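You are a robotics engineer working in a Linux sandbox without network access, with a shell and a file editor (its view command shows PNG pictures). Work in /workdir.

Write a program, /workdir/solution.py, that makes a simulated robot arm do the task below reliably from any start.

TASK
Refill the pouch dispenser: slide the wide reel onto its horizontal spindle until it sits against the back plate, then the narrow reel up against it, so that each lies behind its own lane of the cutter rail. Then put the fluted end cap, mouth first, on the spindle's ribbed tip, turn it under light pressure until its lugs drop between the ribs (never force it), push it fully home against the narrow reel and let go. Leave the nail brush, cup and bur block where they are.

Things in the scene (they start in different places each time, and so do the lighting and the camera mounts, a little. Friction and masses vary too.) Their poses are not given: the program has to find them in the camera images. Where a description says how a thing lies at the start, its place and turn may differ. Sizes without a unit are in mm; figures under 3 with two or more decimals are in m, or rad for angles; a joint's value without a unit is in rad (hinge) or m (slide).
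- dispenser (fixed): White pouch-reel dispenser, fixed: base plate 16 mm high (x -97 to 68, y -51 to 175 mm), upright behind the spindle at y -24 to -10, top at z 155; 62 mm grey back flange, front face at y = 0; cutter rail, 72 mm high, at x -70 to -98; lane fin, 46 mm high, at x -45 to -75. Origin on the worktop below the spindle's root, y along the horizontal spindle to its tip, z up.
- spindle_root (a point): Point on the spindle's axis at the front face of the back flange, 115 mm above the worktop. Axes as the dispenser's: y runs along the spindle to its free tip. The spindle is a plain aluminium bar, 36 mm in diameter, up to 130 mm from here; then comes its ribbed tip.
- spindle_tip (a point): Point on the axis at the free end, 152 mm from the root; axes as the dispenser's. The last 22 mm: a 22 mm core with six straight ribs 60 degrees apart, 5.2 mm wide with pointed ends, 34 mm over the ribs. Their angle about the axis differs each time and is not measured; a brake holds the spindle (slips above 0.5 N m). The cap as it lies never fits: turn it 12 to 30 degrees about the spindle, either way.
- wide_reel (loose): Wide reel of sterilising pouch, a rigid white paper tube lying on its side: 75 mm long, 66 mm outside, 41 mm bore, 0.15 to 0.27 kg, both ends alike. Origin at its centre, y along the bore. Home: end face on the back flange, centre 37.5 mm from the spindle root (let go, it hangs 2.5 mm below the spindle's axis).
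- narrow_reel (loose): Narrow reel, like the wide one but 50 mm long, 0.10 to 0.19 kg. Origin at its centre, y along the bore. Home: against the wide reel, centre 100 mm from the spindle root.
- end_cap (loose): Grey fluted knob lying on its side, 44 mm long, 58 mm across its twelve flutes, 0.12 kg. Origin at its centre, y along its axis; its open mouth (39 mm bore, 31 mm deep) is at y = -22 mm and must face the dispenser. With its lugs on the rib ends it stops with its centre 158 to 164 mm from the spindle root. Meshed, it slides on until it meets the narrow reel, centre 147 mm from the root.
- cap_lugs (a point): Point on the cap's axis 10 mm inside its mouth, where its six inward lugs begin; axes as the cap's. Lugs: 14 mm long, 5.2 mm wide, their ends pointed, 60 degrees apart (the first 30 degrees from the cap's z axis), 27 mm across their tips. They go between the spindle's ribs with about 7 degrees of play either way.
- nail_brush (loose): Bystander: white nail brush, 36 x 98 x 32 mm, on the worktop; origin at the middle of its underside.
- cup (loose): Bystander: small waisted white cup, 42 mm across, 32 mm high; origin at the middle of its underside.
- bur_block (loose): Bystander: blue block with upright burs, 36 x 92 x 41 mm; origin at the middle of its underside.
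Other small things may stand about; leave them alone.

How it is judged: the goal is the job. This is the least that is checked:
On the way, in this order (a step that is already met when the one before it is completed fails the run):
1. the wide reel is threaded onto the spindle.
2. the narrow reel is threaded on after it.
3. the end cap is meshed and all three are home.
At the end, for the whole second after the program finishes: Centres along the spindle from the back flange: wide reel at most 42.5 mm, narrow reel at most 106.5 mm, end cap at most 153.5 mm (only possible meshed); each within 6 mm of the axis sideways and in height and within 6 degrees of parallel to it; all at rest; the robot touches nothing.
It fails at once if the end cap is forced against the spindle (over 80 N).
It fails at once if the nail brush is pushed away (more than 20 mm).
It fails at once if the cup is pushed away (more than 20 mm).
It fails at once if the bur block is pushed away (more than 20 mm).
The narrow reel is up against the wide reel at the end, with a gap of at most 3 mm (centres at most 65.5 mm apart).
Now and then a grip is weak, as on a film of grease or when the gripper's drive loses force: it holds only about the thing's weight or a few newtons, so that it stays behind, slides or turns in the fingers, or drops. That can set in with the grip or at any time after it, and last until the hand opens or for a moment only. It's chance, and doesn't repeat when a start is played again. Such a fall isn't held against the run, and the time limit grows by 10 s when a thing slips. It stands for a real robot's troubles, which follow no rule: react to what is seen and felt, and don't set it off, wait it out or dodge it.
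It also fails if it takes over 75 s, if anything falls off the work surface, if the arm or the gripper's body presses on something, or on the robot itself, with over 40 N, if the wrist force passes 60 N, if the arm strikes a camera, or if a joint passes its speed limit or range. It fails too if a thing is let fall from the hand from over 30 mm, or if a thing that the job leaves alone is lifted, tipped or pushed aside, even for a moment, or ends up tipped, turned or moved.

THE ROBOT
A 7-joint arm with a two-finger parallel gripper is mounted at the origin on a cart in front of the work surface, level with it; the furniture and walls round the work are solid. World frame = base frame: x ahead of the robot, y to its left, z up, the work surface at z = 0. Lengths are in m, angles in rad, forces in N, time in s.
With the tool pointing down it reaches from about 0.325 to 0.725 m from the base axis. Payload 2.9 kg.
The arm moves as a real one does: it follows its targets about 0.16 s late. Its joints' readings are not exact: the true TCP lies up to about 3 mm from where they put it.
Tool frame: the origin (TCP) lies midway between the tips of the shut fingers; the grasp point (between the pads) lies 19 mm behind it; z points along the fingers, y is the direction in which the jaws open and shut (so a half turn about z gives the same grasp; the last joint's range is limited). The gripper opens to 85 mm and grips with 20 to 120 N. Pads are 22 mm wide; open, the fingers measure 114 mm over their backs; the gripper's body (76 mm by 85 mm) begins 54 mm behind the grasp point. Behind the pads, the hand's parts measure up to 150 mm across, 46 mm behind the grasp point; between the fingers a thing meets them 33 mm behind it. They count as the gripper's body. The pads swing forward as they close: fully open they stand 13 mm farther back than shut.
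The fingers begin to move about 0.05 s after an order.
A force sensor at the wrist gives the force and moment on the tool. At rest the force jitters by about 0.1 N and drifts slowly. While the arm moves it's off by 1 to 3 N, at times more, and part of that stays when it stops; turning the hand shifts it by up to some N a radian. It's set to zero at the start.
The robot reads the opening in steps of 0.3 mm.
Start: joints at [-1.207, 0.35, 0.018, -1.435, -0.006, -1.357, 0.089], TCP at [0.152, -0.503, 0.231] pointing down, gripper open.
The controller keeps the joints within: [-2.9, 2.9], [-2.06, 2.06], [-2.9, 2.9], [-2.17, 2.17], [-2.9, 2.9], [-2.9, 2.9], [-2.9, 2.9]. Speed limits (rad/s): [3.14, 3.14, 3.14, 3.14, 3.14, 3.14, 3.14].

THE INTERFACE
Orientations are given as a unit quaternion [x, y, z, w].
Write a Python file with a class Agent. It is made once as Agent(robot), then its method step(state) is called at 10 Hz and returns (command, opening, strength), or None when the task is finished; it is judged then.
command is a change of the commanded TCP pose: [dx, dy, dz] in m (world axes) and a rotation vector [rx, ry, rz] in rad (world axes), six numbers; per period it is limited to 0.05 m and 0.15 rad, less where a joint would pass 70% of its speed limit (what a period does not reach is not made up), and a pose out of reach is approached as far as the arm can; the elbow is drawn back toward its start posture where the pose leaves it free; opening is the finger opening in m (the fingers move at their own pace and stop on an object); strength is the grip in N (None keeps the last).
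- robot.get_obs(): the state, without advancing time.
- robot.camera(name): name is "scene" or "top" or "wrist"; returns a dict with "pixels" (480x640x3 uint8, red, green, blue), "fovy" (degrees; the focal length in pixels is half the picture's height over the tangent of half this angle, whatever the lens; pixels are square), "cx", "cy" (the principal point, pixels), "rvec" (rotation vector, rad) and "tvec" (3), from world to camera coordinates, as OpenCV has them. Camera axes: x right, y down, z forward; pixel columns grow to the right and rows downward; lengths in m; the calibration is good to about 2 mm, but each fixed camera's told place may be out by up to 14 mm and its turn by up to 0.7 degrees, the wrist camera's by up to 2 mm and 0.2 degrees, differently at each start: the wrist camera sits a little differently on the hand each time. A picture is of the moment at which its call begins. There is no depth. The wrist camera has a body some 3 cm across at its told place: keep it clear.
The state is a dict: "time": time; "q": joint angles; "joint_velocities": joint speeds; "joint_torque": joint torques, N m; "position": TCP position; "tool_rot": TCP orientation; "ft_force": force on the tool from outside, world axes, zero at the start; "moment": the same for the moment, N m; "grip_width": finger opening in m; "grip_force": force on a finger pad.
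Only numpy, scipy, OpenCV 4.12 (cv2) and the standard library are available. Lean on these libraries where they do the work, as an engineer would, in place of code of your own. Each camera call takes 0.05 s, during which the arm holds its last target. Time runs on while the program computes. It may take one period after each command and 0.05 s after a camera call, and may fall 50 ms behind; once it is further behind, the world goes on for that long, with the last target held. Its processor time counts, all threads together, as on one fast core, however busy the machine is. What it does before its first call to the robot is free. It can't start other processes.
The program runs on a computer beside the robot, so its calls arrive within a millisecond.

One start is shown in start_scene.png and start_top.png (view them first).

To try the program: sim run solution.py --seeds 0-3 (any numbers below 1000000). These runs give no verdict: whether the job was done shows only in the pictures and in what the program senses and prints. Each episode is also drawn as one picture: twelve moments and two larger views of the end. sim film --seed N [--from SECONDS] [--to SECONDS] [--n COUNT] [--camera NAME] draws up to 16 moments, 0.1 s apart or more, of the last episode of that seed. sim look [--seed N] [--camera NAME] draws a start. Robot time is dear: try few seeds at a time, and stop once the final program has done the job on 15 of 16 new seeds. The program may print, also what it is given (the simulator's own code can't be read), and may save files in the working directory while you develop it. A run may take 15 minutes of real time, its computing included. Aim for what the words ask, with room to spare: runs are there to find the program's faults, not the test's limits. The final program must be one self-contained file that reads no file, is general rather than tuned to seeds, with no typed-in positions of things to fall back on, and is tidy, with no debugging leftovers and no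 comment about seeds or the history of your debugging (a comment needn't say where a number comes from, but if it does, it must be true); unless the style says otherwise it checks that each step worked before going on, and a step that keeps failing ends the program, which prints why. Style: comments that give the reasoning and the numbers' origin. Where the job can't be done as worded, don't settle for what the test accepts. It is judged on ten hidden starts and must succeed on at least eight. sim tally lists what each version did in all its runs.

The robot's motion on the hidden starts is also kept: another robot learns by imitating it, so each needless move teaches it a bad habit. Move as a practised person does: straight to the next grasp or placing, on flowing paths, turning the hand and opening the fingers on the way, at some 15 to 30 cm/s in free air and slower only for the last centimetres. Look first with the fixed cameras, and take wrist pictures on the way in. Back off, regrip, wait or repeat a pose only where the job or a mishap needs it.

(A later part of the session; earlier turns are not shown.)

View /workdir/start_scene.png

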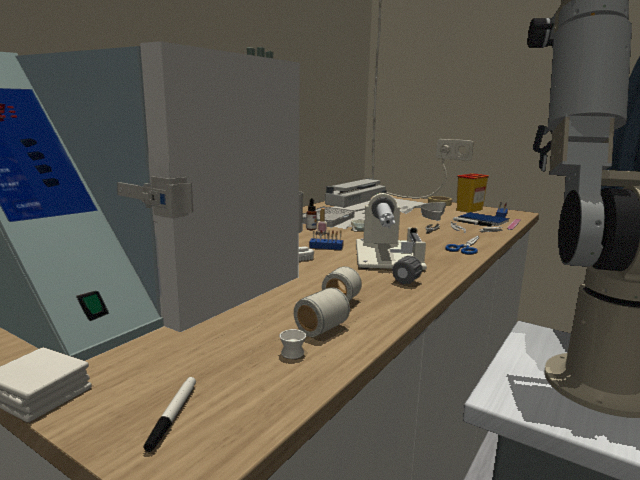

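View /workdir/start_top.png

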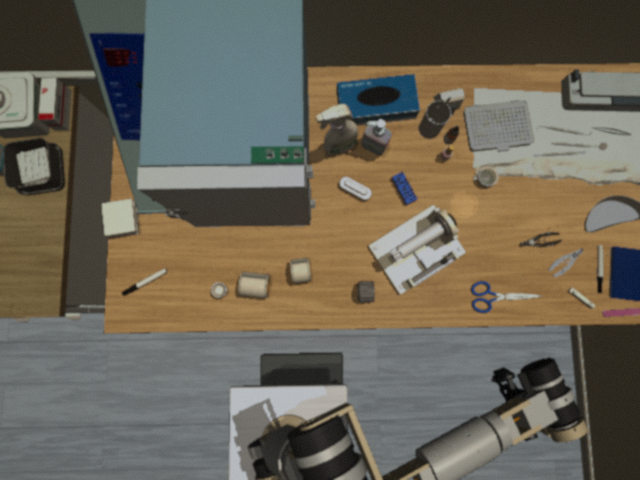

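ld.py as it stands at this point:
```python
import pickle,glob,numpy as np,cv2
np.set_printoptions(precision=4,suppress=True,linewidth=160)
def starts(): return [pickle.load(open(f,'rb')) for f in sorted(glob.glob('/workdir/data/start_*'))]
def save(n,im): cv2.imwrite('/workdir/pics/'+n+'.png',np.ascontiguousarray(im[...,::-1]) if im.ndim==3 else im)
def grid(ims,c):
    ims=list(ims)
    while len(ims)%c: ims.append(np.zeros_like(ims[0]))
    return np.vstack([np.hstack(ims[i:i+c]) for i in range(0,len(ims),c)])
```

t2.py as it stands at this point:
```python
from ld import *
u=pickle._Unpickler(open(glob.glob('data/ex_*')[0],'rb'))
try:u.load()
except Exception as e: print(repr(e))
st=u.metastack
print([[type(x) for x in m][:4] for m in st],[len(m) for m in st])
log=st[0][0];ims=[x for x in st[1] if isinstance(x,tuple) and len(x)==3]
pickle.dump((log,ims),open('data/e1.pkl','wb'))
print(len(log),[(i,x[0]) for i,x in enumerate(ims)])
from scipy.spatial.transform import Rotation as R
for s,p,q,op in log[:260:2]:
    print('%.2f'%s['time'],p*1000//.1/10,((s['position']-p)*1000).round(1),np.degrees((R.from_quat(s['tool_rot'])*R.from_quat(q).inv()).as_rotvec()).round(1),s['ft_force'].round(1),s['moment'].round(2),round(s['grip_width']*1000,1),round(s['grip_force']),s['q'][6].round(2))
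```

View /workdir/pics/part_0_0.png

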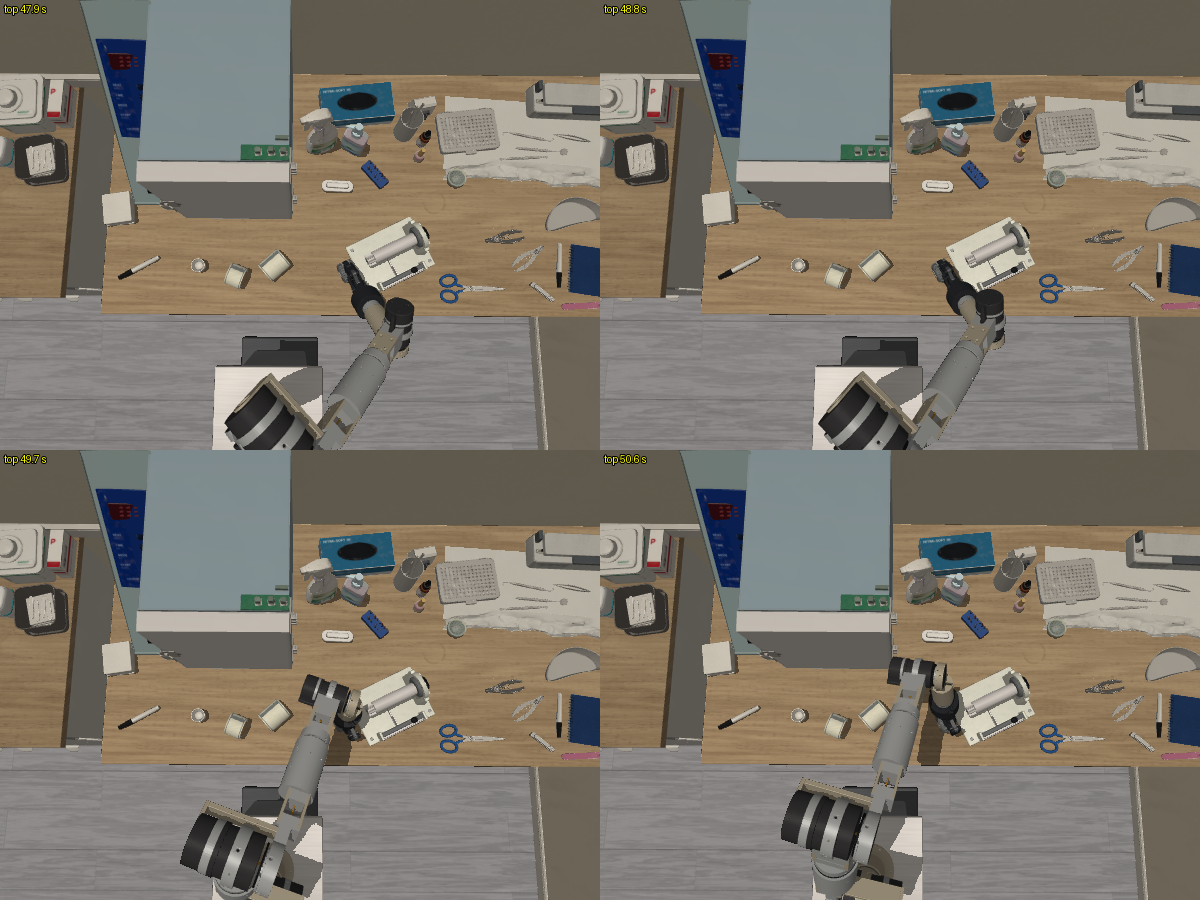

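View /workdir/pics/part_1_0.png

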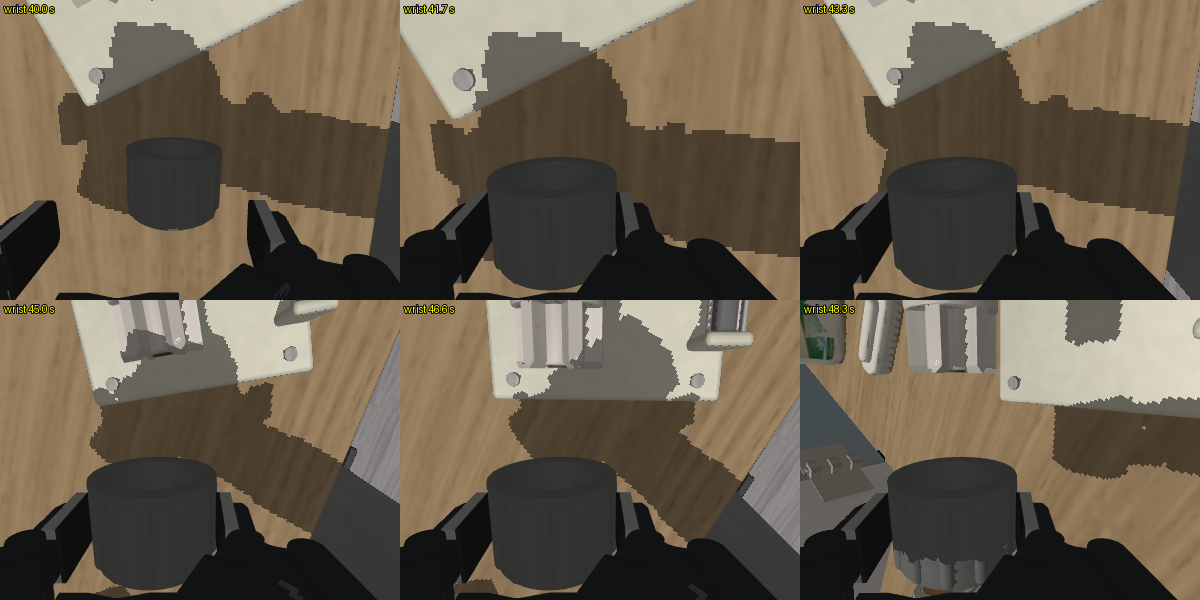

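```bash
cd /workdir; cat > vis.py <<'E'
"""Refill the pouch dispenser: wide reel, narrow reel, end cap.

The top camera finds the things roughly.  The wrist camera, which rides ahead of the
held part, then measures both that part and the dispenser, so that its own mounting
error cancels out of their relative pose.  The wrist force guides the rest.
Lengths are in m, angles in rad, forces in N, times in s.
"""
from dataclasses import dataclass

import cv2
import numpy as np
from scipy.interpolate import BSpline
from scipy.spatial.transform import Rotation

cv2.setNumThreads(1)
DEG = np.pi / 180
UP = np.array([0.0, 0.0, 1.0])


# ---------------------------------------------------------------- geometry

@dataclass
class Pose:
    R: np.ndarray
    p: np.ndarray

    def __matmul__(self, other):
        return Pose(self.R @ other.R, self.R @ other.p + self.p)

    def __call__(self, points):
        return np.asarray(points) @ self.R.T + self.p

    def inv(self):
        return Pose(self.R.T, -self.R.T @ self.p)

    def shifted(self, by):
        return Pose(self.R, self.p + by)

    @property
    def yaw(self):
        return np.arctan2(self.R[1, 0], self.R[0, 0])


def turn(rotvec):
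    return cv2.Rodrigues(np.asarray(rotvec, float))[0]


def rotvec_of(R):
    return Rotation.from_matrix(R).as_rotvec()


def level(p, yaw):
    return Pose(turn(yaw * UP), np.array(p, float))


def wrap(angle):
    return (angle + np.pi) % (2 * np.pi) - np.pi


def box(xs, ys, zs):
    return np.array([(x, y, z) for x in xs for y in ys for z in zs])


def ring(radius, y, count=48):
    a = np.linspace(0, 2 * np.pi, count, endpoint=False)
    return np.c_[radius * np.cos(a), np.full(count, y), radius * np.sin(a)]


def lathe(profile):
    return np.vstack([ring(radius, y) for radius, y in profile])


# ---------------------------------------------------------------- the things
# Main sizes are the task's; bevels and overhangs were measured in wrist pictures.

@dataclass(eq=False)
class Part:
    name: str
    radius: float
    length: float
    home: float           # centre's distance from the spindle root when seated
    shape: np.ndarray     # points whose convex hull is the part; y along its axis
    is_reel: bool


def reel(name, length, home, b=.002):
    half = length / 2
    profile = [(r, side * y) for side in (-1, 1)
               for r, y in ((.033, half - b), (.033-.3*b, half - .3*b), (.033-b, half))]
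    return Part(name, .033, length, home, lathe(profile), True)


WIDE = reel("wide reel", .075, .0375)
NARROW = reel("narrow reel", .050, .100)
CAP = Part("end cap", .029, .044, .147,
           lathe([(.027, -.022), (.0285, -.020), (.0285, .013), (.026, .019), (.022, .022)]), False)
REEL_BORE = .0205

SPINDLE_Z, SPINDLE_TIP = .115, .152
PLATE = np.vstack([box((-.097 + b, .068 - b), (-.051 + b, .175 - b), (z, .016 - z))
                   for b, z in ((0, .002), (.0006, .0006), (.002, 0))])
PLATE_MIDDLE = np.array([-.0145, .062, 0])
RAIL = box((-.101, -.068), (-.015, .150), (.016, .080))
UPRIGHT = box((-.050, .050), (-.052, .002), (.016, .160))
SPINDLE = lathe([(.021, 0), (.021, SPINDLE_TIP + .003)]) + SPINDLE_Z * UP


def hand_shapes(opening):
    """Convex pieces, in the tool frame, that cover the fingers in the wrist picture."""
    w = opening / 2 - .002
    pieces = [box((-.013, .013), (w, .080), (-.003, -.050)),
              np.vstack([box((-.021, .021), (w - .002, .080), (-.042,)),
                         box((-.021, .021), (0, .080), (-.076,))])]
    return [piece * (1, side, 1) for piece in pieces for side in (-1, 1)]


# ---------------------------------------------------------------- vision

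def warmth(rgb):
    """log(red / blue): high on the wood and in the reels' cardboard bores, low on white
    and grey things, and nearly the same in light and in shadow."""
    return np.log((rgb[..., 0] + 4) / (rgb[..., 2] + 4))


@dataclass
class Fit:
    pose: Pose
    support: float        # share of the visible outline that lies on an edge
    count: int            # outline points that lie on an edge

    @property
    def good(self):
        return self.support > .5 and self.count >= 25


class View:
    """One picture, with the means to fit outlines of known shapes to it."""

    def __init__(self, shot):
        self.rgb = shot["pixels"].astype(np.float32)
        self.warm = warmth(cv2.blur(self.rgb, (3, 3)))
        self.focal = self.rgb.shape[0] / 2 / np.tan(shot["fovy"] * DEG / 2)
        self.centre = np.array([shot["cx"], shot["cy"]])
        self.extrinsic = Pose(turn(shot["rvec"]), np.array(shot["tvec"], float))
        self.eye = self.extrinsic.inv().p
        self.hidden = np.zeros(self.warm.shape, np.uint8)

    def project(self, points):
        c = self.extrinsic(points)
        return self.centre + self.focal * c[..., :2] / np.maximum(c[..., 2:], .01)

    def on_plane(self, uv, z):
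        ray = self.extrinsic.R.T @ np.r_[(np.asarray(uv) - self.centre) / self.focal, 1]
        return self.eye + ray * (z - self.eye[2]) / ray[2]

    def pixel_size(self, point):
        return self.extrinsic(point)[2] / self.focal

    def sample(self, image, uv):
        flat = uv.reshape(len(uv), -1, 2).astype(np.float32)
        out = cv2.remap(image, flat, None, cv2.INTER_LINEAR, borderMode=cv2.BORDER_REPLICATE)
        return out.reshape(uv.shape[:-1] + image.shape[2:])

    def hide(self, pieces):
        """Ignore, from now on, the pixels behind these convex pieces."""
        for piece in pieces:
            uv = np.clip(self.project(piece), -5000, 5000).astype(np.int32)
            cv2.fillConvexPoly(self.hidden, cv2.convexHull(uv), 255)

    def visible(self, uv):
        inside = np.all((uv > 5) & (uv < np.array(self.warm.shape[::-1]) - 6), axis=1)
        return inside & (self.sample(self.hidden, uv) == 0)

    def outline(self, shape, pose, count):
        """Evenly spaced points on a convex shape's silhouette, and their outward normals."""
        points = pose(shape)
        uv = self.project(points)
        hull = cv2.convexHull(uv.astype(np.float32), returnPoints=False).ravel()
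        hull = np.r_[hull, hull[0]]
        sides = np.diff(uv[hull], axis=0)
        lengths = np.linalg.norm(sides, axis=1) + 1e-9
        run = np.r_[0, np.cumsum(lengths)]
        at = (np.arange(count) + .5) * run[-1] / count
        side = np.searchsorted(run, at) - 1
        share = ((at - run[side]) / lengths[side])[:, None]
        return (points[hull[side]] * (1 - share) + points[hull[side + 1]] * share,
                (sides[:, ::-1] * (1, -1) / lengths[:, None])[side])

    def contour(self, shape, pose, count, bore=None):
        """Visible model edges, with normals toward their warmer side."""
        points, normals = self.outline(shape, pose, count)
        if bore is not None:
            mouth, outward = self.outline(bore, pose, count // 2)
            points, normals = np.vstack([points, mouth]), np.vstack([normals, -outward])
        keep = self.visible(self.project(points))
        return points[keep], normals[keep]

    def search(self, shape, pose, reach, count=48):
        """Slide a silhouette up to `reach` over the worktop; the best place and its score."""
        points, normals = self.contour(shape, pose, count)
        if len(points) < count // 5:
            return pose, 0.0
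        middle, size = points.mean(axis=0), self.pixel_size(points.mean(axis=0))
        stride = max(1.0, reach / size / 12)
        steps = np.arange(-reach / size, reach / size + .1, stride)
        shifts = np.stack(np.meshgrid(steps, steps), axis=-1).reshape(-1, 1, 2)
        uv, across = self.project(points) + shifts, normals * (stride + 1)
        contrast = self.sample(self.warm, uv + across) - self.sample(self.warm, uv - across)
        # Capped below the usual step from white to wood, so that no strong edge dominates.
        scores = np.clip(contrast / .3, 0, 1).mean(axis=1)
        best = scores.argmax()
        moved = self.on_plane(self.project(middle) + shifts[best, 0], middle[2]) - middle
        return pose.shifted(moved), float(scores[best])

    def edges(self, uv, normals, reach):
        """Distance along each normal to the step up in warmth, and whether there is one."""
        s = np.arange(-reach - 3, reach + 4)
        rgb = self.sample(self.rgb, uv[:, None] + s[:, None] * normals[:, None])
        warm = self.sample(self.warm, uv[:, None] + s[:, None] * normals[:, None])
        step = warm[:, 5:-1] - warm[:, 1:-5]
        at = (np.minimum(step, .3 + .2 * step) * (1 - .3 * np.abs(s[3:-3]) / reach)).argmax(axis=1)
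        rows = np.arange(len(uv))
        # Blur mixes colours linearly, so the edge is where the two sides' shares balance.
        strip = rgb[rows[:, None], at[:, None] + np.arange(7)]
        change = strip[:, -1] - strip[:, 0]
        outer = np.einsum("nsc,nc->ns", strip - strip[:, :1], change) / ((change ** 2).sum(1)[:, None] + 1)
        return s[3:-3][at] + 3.5 - np.clip(outer, 0, 1).sum(axis=1), step[rows, at] > .15

    def fit(self, shape, start, sigma, reaches=(10, 6, 3, 3), count=120, bore=None):
        """Move a shape until its outline lies on the picture's edges (robust Gauss-Newton).

        sigma: how far the start may be out, along and about the shape's own axes.
        """
        pose, x, prior = start, np.zeros(6), np.diag(1 / np.square(sigma))
        for reach in reaches:
            points, normals = self.contour(shape, pose, count, bore)
            if len(points) < 12:
                return Fit(start, 0.0, 0)
            uv = self.project(points)
            miss, found = self.edges(uv, normals, reach)
            moves = [np.broadcast_to(a, points.shape) for a in start.R.T]
            moves += [np.cross(a, points - pose.p) for a in start.R.T]
            J = np.stack([((self.project(points + 1e-5 * m) - uv) * normals).sum(1) / 1e-5
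                          for m in moves], axis=1)
            dx = np.zeros(6)
            for scale in np.geomspace(reach, max(.8, reach / 5), 5):
                # The factor allows for the errors that neighbouring points have in common.
                w = .25 * found / (1 + ((miss - J @ dx) / scale) ** 2) ** 2
                dx = np.linalg.solve(J.T @ (w[:, None] * J) + prior, J.T @ (w * miss) - prior @ x)
            x += dx
            pose = start @ Pose(turn(x[3:]), x[:3])
        on_edge = found & (np.abs(miss - J @ dx) < 1.5)
        self.dbg=(uv,normals,miss,found,on_edge)
        return Fit(pose, float(on_edge.mean()), int(on_edge.sum()))

    def fit_part(self, part, start, sigma, **options):
        bore = None
        if part.is_reel:
            # The bore shows only at an end face that is turned well toward the camera.
            eye = start.inv()(self.eye)
            if abs(eye[1]) - part.length / 2 > .1 * np.linalg.norm(eye):
                bore = ring(REEL_BORE, np.sign(eye[1]) * part.length / 2)
        return self.fit(part.shape, start, sigma, bore=bore, **options)
E
cat > t5.py <<'E'
from ld import *
from vis import *
import vis,time
log,ims=pickle.load(open('data/e1.pkl','rb'))
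def draw(v):
    im=v.rgb.astype(np.uint8);im[v.hidden>0]=im[v.hidden>0]//2+[60,0,60]
    uv,n,m,f,o=v.dbg
    for a,b,c,d,e in zip(uv,n,m,f,o): cv2.circle(im,tuple(np.round(a*4).astype(int)),6,(0,255,0) if e else (255,0,0) if d else (0,0,255),-1,cv2.LINE_AA,2)
    return im
def tcp(s): return Pose(Rotation.from_quat(s['tool_rot']).as_matrix(),s['position'])
def mk(i):
    v=View(ims[i][1]);s=ims[i][2];m=(View(ims[26][1]).extrinsic@tcp(ims[26][2]));T=v.extrinsic.inv()@m
    v.hide([T(p) for p in hand_shapes(s['grip_width'])]);return v,T
if __name__=='__main__':
  o=[]
  D=level([.5265,-.421,0],.445)
  for i in(6,7,8,9,10,11,12,13,14,37,38,39,66,67):
    v,T=mk(i);t=time.time()
    if i==6: D,sc=v.search(PLATE,D,.03);print(sc)
    v.hide([D(p) for p in(RAIL,UPRIGHT,SPINDLE)])
    f=v.fit(PLATE,D,[.01,.01,.003,1e-4,1e-4,.03],count=300);D=f.pose if f.good else D
    print(i,f.pose([0,.152,0])*1000,f.pose.yaw/DEG,f.support,f.count,time.time()-t,np.std(v.dbg[2][v.dbg[4]]))
    if i in(6,8,12,39):o.append(draw(v))
  for part,P,I in((WIDE,level([.4532,-.0152,.033],.7086),range(17,30)),(NARROW,level([.417,.1066,.033],1.19-np.pi/2),range(45,58)),(CAP,level([.455,-.186,.029],0),(7,8,9,10,11,12,13,14,15,16,35,36,37))):
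    for i in I:
      v,T=mk(i);t=time.time()
      P,sc=v.search(part.shape,P,.015)
      f=v.fit_part(part,P,[.01,.01,.005,1e-4,1e-4,.1]);P=f.pose
      print(part.name,i,round(sc,2),P.p*1000,round(P.yaw/DEG,2),round(f.support,2),f.count,round(time.time()-t,4),np.std(v.dbg[2][v.dbg[4]]).round(2), T.inv()(P.p)*1000)
      if i in(18,26,29,49,57,12,36,10):o.append(draw(v))
  save('a',grid(o,3))
E
python3 t5.py
```

View /workdir/pics/a.png

```text
1.0
6 [ 459.7056 -275.9079    0.1442] 25.635889407274185 1.0 33 0.005376338958740234 0.18833439388225465
7 [ 457.5927 -276.086     0.1707] 25.8327000898334 1.0 29 0.003630399703979492 0.14130830360893962
8 [ 455.8192 -276.082    -0.952 ] 25.707595806724342 0.9591836734693877 94 0.0038466453552246094 0.20922053231353316
9 [ 455.4985 -275.812    -1.2575] 25.738276154729267 0.9693877551020408 95 0.003975629806518555 0.2533705625780136
10 [ 455.4292 -276.021    -1.2846] 25.70064498412842 0.9906542056074766 106 0.0040166378021240234 0.2506670327943163
11 [ 455.2558 -275.292    -3.6528] 25.617849356101097 0.989010989010989 90 0.0038840770721435547 0.3257149207732341
12 [ 455.0586 -275.3137   -4.4411] 25.731771375693384 0.9901960784313726 101 0.0036039352416992188 0.3620501511129482
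13 [ 455.0613 -275.3452   -4.5425] 25.710741415948302 0.97 97 0.004034519195556641 0.3132475778768984
14 [ 454.6083 -275.5402   -4.5481] 25.65418119737315 0.9888888888888889 89 0.0037927627563476562 0.3134576211868264
37 [ 454.301  -276.7201   -3.6222] 25.733267164148646 0.9367088607594937 74 0.0037474632263183594 0.3605774931397341
38 [ 454.5958 -276.6487   -3.3385] 25.632187190098097 0.9770114942528736 85 0.0037381649017333984 0.36349793037035183
39 [ 454.5462 -276.6247   -3.3494] 25.645159505688184 0.9767441860465116 84 0.003641843795776367 0.3100826533744693
66 [ 454.5456 -276.5899   -3.3815] 25.594770938877872 0.9772727272727273 86 0.0036046504974365234 0.331988906696756
67 [ 454.4899 -276.5972   -3.3738] 25.616986291501195 0.9770114942528736 85 0.0033087730407714844 0.32460357409525775
wide reel 17 0.89 [444.9691 -12.3237  33.8295] 40.25 0.91 147 0.0058 0.7 [-23.2579  -8.2457 104.7711]
wide reel 18 0.93 [444.6263 -12.1483  32.7708] 40.19 0.9 154 0.0059 0.69 [-10.005    3.3474 100.3071]
wide reel 19 0.93 [444.6627 -12.2079  32.6178] 40.19 0.87 145 0.0057 0.68 [-10.331    2.4022  96.0121]
wide reel 20 0.95 [444.7401 -12.7362  32.6126] 40.09 0.8 119 0.0048 0.57 [-10.2794   4.3056  66.0084]
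wide reel 21 0.99 [444.7972 -13.05    32.5513] 39.97 0.77 108 0.0049 0.46 [-9.2599  3.6987 46.1079]
wide reel 22 0.96 [444.8025 -13.1238  32.6265] 40.0 0.77 109 0.0049 0.47 [-8.5642  2.9157 43.4169]
wide reel 23 0.97 [444.747  -13.2534  32.5657] 40.05 0.76 102 0.0052 0.44 [-9.4908  4.477  32.9174]
wide reel 24 0.99 [444.6378 -13.4587  32.6146] 40.15 0.69 87 0.005 0.59 [-8.8404  4.1402 12.7756]
wide reel 25 1.0 [444.5788 -13.6483  32.5655] 40.1 0.58 67 0.005 0.67 [-8.5217  4.1881 -5.1283]
wide reel 26 1.0 [444.5899 -13.6978  32.6263] 40.02 0.47 53 0.0051 0.55 [ -8.3858   4.1224 -11.8211]
wide reel 27 0.89 [445.1502 -14.3488  37.3766] 40.17 0.52 51 0.0047 0.47 [ -6.4214   1.8078 -17.5338]
wide reel 28 0.87 [448.7218 -14.4934  42.1844] 40.15 0.62 61 0.0047 0.54 [ -5.0907   0.4236 -22.0295]
wide reel 29 0.72 [447.0161 -16.7785  44.1202] 41.65 0.64 62 0.0045 0.52 [ -4.4766   3.2466 -23.9208]
narrow reel 45 0.95 [408.729  105.7327  33.6472] -21.61 0.89 161 0.0055 0.73 [ -6.3743  17.7466 101.453 ]
narrow reel 46 0.92 [408.807  105.7649  33.5622] -21.54 0.94 169 0.0061 0.71 [  1.4518  10.4653 100.4308]
narrow reel 47 0.92 [408.7521 105.7097  33.7168] -21.53 0.93 168 0.0054 0.75 [ 2.3101  9.3637 97.0286]
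narrow reel 48 0.95 [408.6864 105.2637  34.0271] -21.81 0.89 161 0.0058 0.67 [ 2.5291  8.7347 65.0701]
narrow reel 49 0.99 [408.572  104.9877  34.0586] -21.68 0.78 124 0.0054 0.67 [ 2.6388  8.5403 44.7011]
narrow reel 50 0.97 [408.646  104.991   33.4142] -21.76 0.73 115 0.0058 0.57 [ 2.8924  8.359  43.1758]
narrow reel 51 0.97 [408.7321 104.925   32.7408] -21.84 0.73 109 0.005 0.47 [ 2.5673  8.6235 32.4966]
narrow reel 52 0.99 [408.77   104.8477  32.6997] -21.98 0.72 99 0.0053 0.64 [ 2.9155  8.3663 12.7225]
narrow reel 53 1.0 [408.695  104.7341  32.7452] -21.97 0.58 71 0.0053 0.71 [ 3.1396  8.3454 -5.2336]
narrow reel 54 1.0 [406.9296 104.4615  37.1123] -22.64 0.52 61 0.0051 0.48 [  4.1377   9.9226 -16.1683]
narrow reel 55 0.83 [414.0504 100.7772  40.2481] -21.75 0.55 57 0.005 0.42 [  4.7418   1.5022 -19.7077]
narrow reel 56 0.85 [413.4752 100.624   43.7987] -20.92 0.62 64 0.0046 0.55 [  5.968    3.1037 -22.9426]
narrow reel 57 0.8 [415.676   99.9946  43.1876] -22.49 0.6 62 0.0045 0.54 [  5.7411   0.8337 -22.3395]
end cap 7 0.75 [ 451.1192 -182.7407   29.1304] -1.09 0.68 27 0.0038 0.4 [-156.4363 -109.6536  194.7878]
end cap 8 0.85 [ 451.6536 -182.6007   28.6512] -1.7 0.83 40 0.0042 0.31 [-152.2814  -61.31    193.4909]
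end cap 9 0.96 [ 451.8724 -182.1209   28.3864] 0.58 0.93 40 0.004 0.5 [-148.9946  -36.7364  192.8355]
end cap 10 1.0 [ 451.6276 -182.7025   29.204 ] -1.05 1.0 66 0.0043 0.37 [-123.554   -42.0735  179.6437]
end cap 11 1.0 [ 450.6251 -183.368    30.8266] -2.16 0.99 119 0.0052 0.34 [-73.3141 -35.5154 162.3137]
end cap 12 1.0 [ 450.3082 -183.284    30.4508] -2.27 1.0 120 0.0053 0.38 [-43.2171 -34.8582 152.8945]
end cap 13 1.0 [ 450.2596 -183.2898   30.3708] -2.23 1.0 120 0.0053 0.38 [-39.1153 -34.4121 151.2777]
end cap 14 1.0 [ 449.9257 -183.0383   29.8033] -2.1 1.0 120 0.0049 0.42 [-14.7571 -21.8058 145.3455]
end cap 15 1.0 [ 449.1985 -182.6019   29.2398] -2.33 0.99 119 0.0048 0.64 [ 34.243   15.3395 133.1159]
end cap 16 1.0 [ 448.5854 -182.2419   30.8211] -2.49 0.99 102 0.0052 0.56 [ 80.3484  58.4331 117.2419]
end cap 35 1.0 [ 448.5667 -182.8161   31.4204] -2.68 0.95 61 0.0046 0.49 [96.5421 74.7982 81.9642]
end cap 36 1.0 [ 448.8369 -183.7      29.0656] -2.31 0.95 114 0.0052 0.47 [47.8952 20.7727 79.747 ]
end cap 37 0.28 [ 449.8827 -183.7807   28.9796] -2.63 0.23 28 0.0056 0.43 [ -6.6224 -22.1532  76.3153]
```

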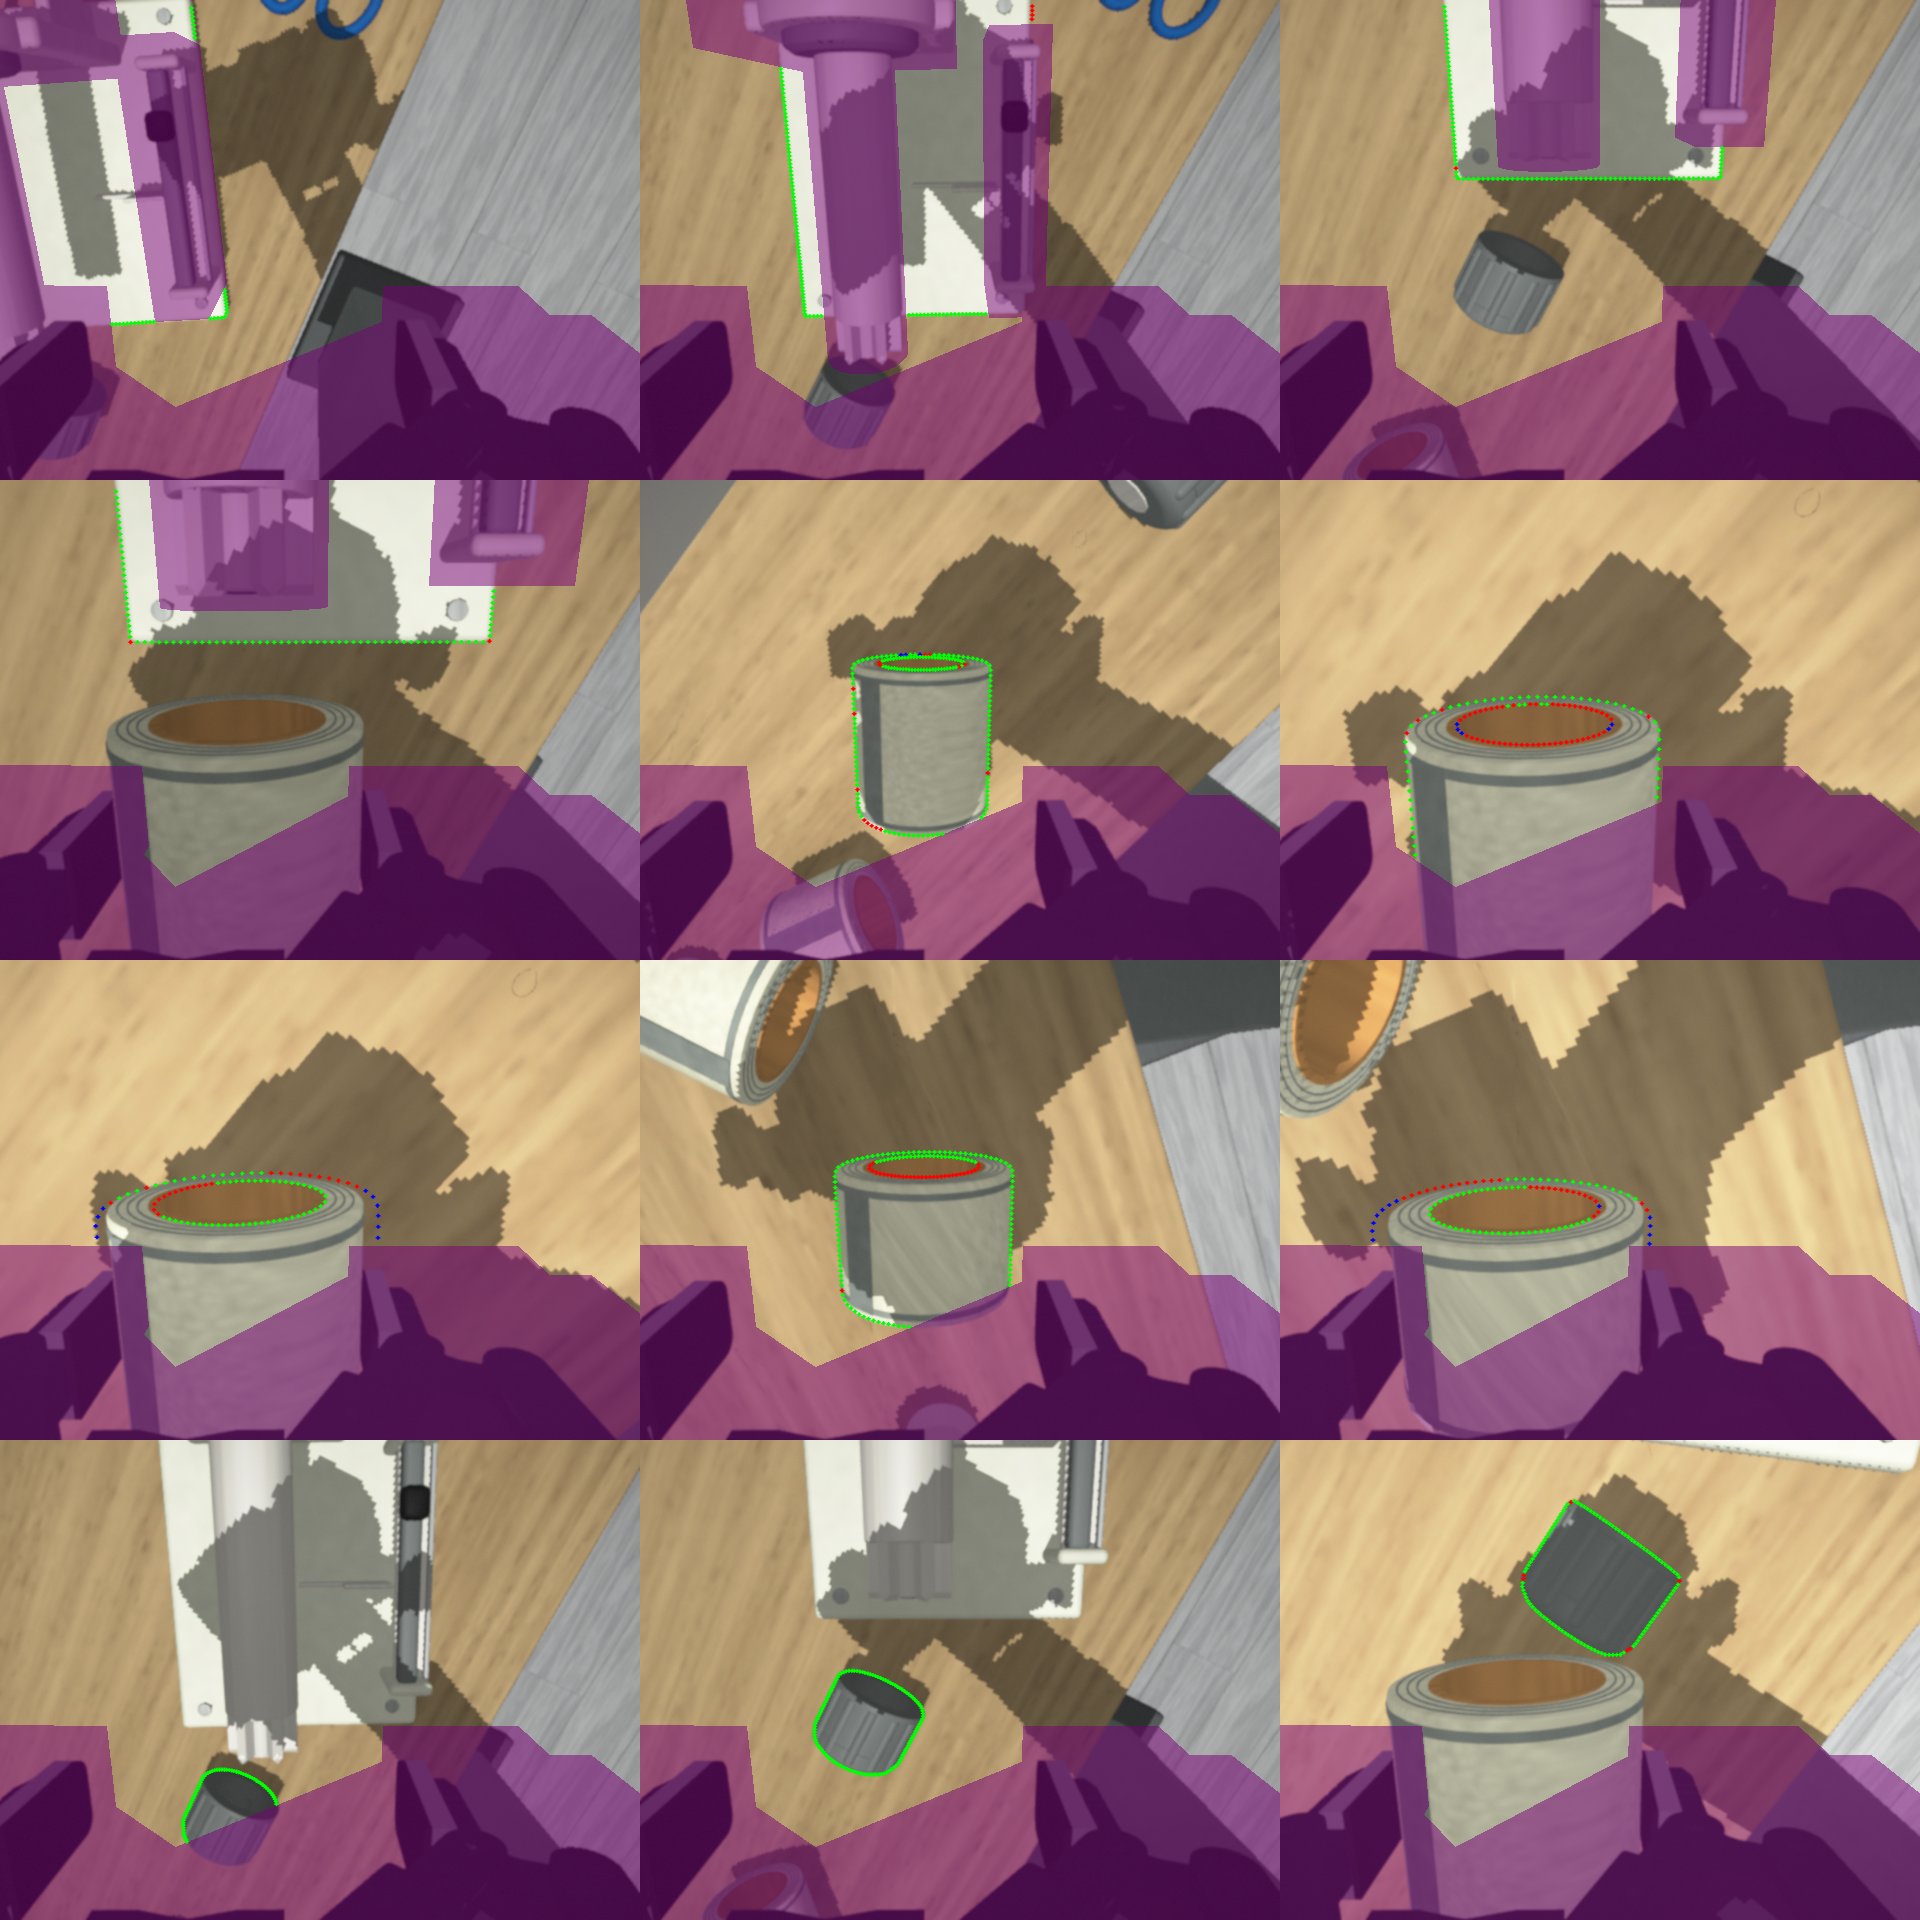

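```bash
cd /workdir; cat > t6.py <<'E'
from t5 import *
import vis
# reel: bevel and bore
for b in(.001,.002,.003):
 for bore,dep in((.0215,0),(.022,0),(.0225,0),(.023,0),(.022,.001)):
  o=[]
  for L,P,I in((.075,level([.4446,-.0135,.033],.70),(18,21,24,26)),(.05,level([.4087,.105,.033],-.38),(46,49,52,54))):
    part=reel('r',L,0,b)
    for i in I:
      v,T=mk(i);f=v.fit(part.shape,P,[.01,.01,.005,1e-4,1e-4,.1],bore=ring(bore,-L/2+dep));o.append((f.pose.p[2]*1000,f.support,np.sqrt(np.mean(np.minimum(v.dbg[2]**2,4)))))
  o=np.array(o);print(b,bore,dep,o[:,0].round(1),o[:,1:].mean(0))
# rectified views of the dispenser
out=[]
for i,z in((8,.016),(10,.016),(39,.016),(8,.115),(10,.115),(39,.115)):
    v,T=mk(i);D=level([0,0,0],25.66*DEG);D.p=np.array([.4552,-.2762,0] if i<20 else [.4546,-.2766,0])-D([0,.152,0])
    X,Y=np.meshgrid(np.arange(.08,-.11,-.0003),np.arange(-.06,.19,.0003))
    im=v.sample(v.rgb,v.project(D(np.stack([X,Y,X*0+z],-1)))).astype(np.uint8)
    for x in((.068,-.097) if z<.1 else(.018,0,-.018)): im[::4,int(round((.08-x)/.0003))]=(255,0,0)
    for y in((.175,-.051) if z<.1 else(0,.13,.152)): im[int(round((y+.06)/.0003)),::4]=(255,0,0)
    out.append(im)
save('a',grid(out,3))
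E
python3 t6.py
```

View /workdir/pics/a.png

```text
0.001 0.0215 0 [32.2 32.7 32.8 32.9 32.5 32.9 32.8 34.1] [0.8243 0.9545]
0.001 0.022 0 [32.2 32.7 32.7 32.8 32.4 32.9 32.8 33.1] [0.8959 0.8115]
0.001 0.0225 0 [32.2 32.7 32.7 32.8 32.3 32.9 32.8 32.8] [0.9709 0.618 ]
0.001 0.023 0 [32.1 32.5 32.6 32.6 32.1 32.8 32.7 32.6] [0.9823 0.4761]
0.001 0.022 0.001 [31.9 32.6 32.5 32.5 32.7 32.9 32.6 32.5] [0.6796 1.1795]
0.002 0.0215 0 [32.6 32.7 32.7 35.9 33.4 34.  32.7 36.1] [0.8595 0.9573]
0.002 0.022 0 [32.5 32.9 32.8 34.4 33.3 34.  32.9 35.1] [0.9057 0.8222]
0.002 0.0225 0 [32.5 32.9 32.8 33.2 33.2 33.9 33.1 34.1] [0.9515 0.6593]
0.002 0.023 0 [32.4 32.6 32.6 32.7 33.  33.6 32.9 33. ] [0.9605 0.5393]
0.002 0.022 0.001 [33.3 32.5 32.5 32.6 33.3 32.8 32.7 32.6] [0.7477 1.0921]
0.003 0.0215 0 [33.2 32.8 32.7 36.1 34.6 34.6 32.9 36.1] [0.8117 1.0161]
0.003 0.022 0 [32.9 32.8 32.7 35.1 34.4 34.6 33.  35.2] [0.8388 0.9479]
0.003 0.0225 0 [32.8 32.8 33.  34.1 34.2 34.3 33.2 34.4] [0.9085 0.8294]
0.003 0.023 0 [32.8 32.6 32.7 32.7 33.8 33.3 33.  33.3] [0.9103 0.7492]
0.003 0.022 0.001 [34.6 32.6 32.6 32.6 34.3 33.  32.8 33.1] [0.7844 1.0396]
```

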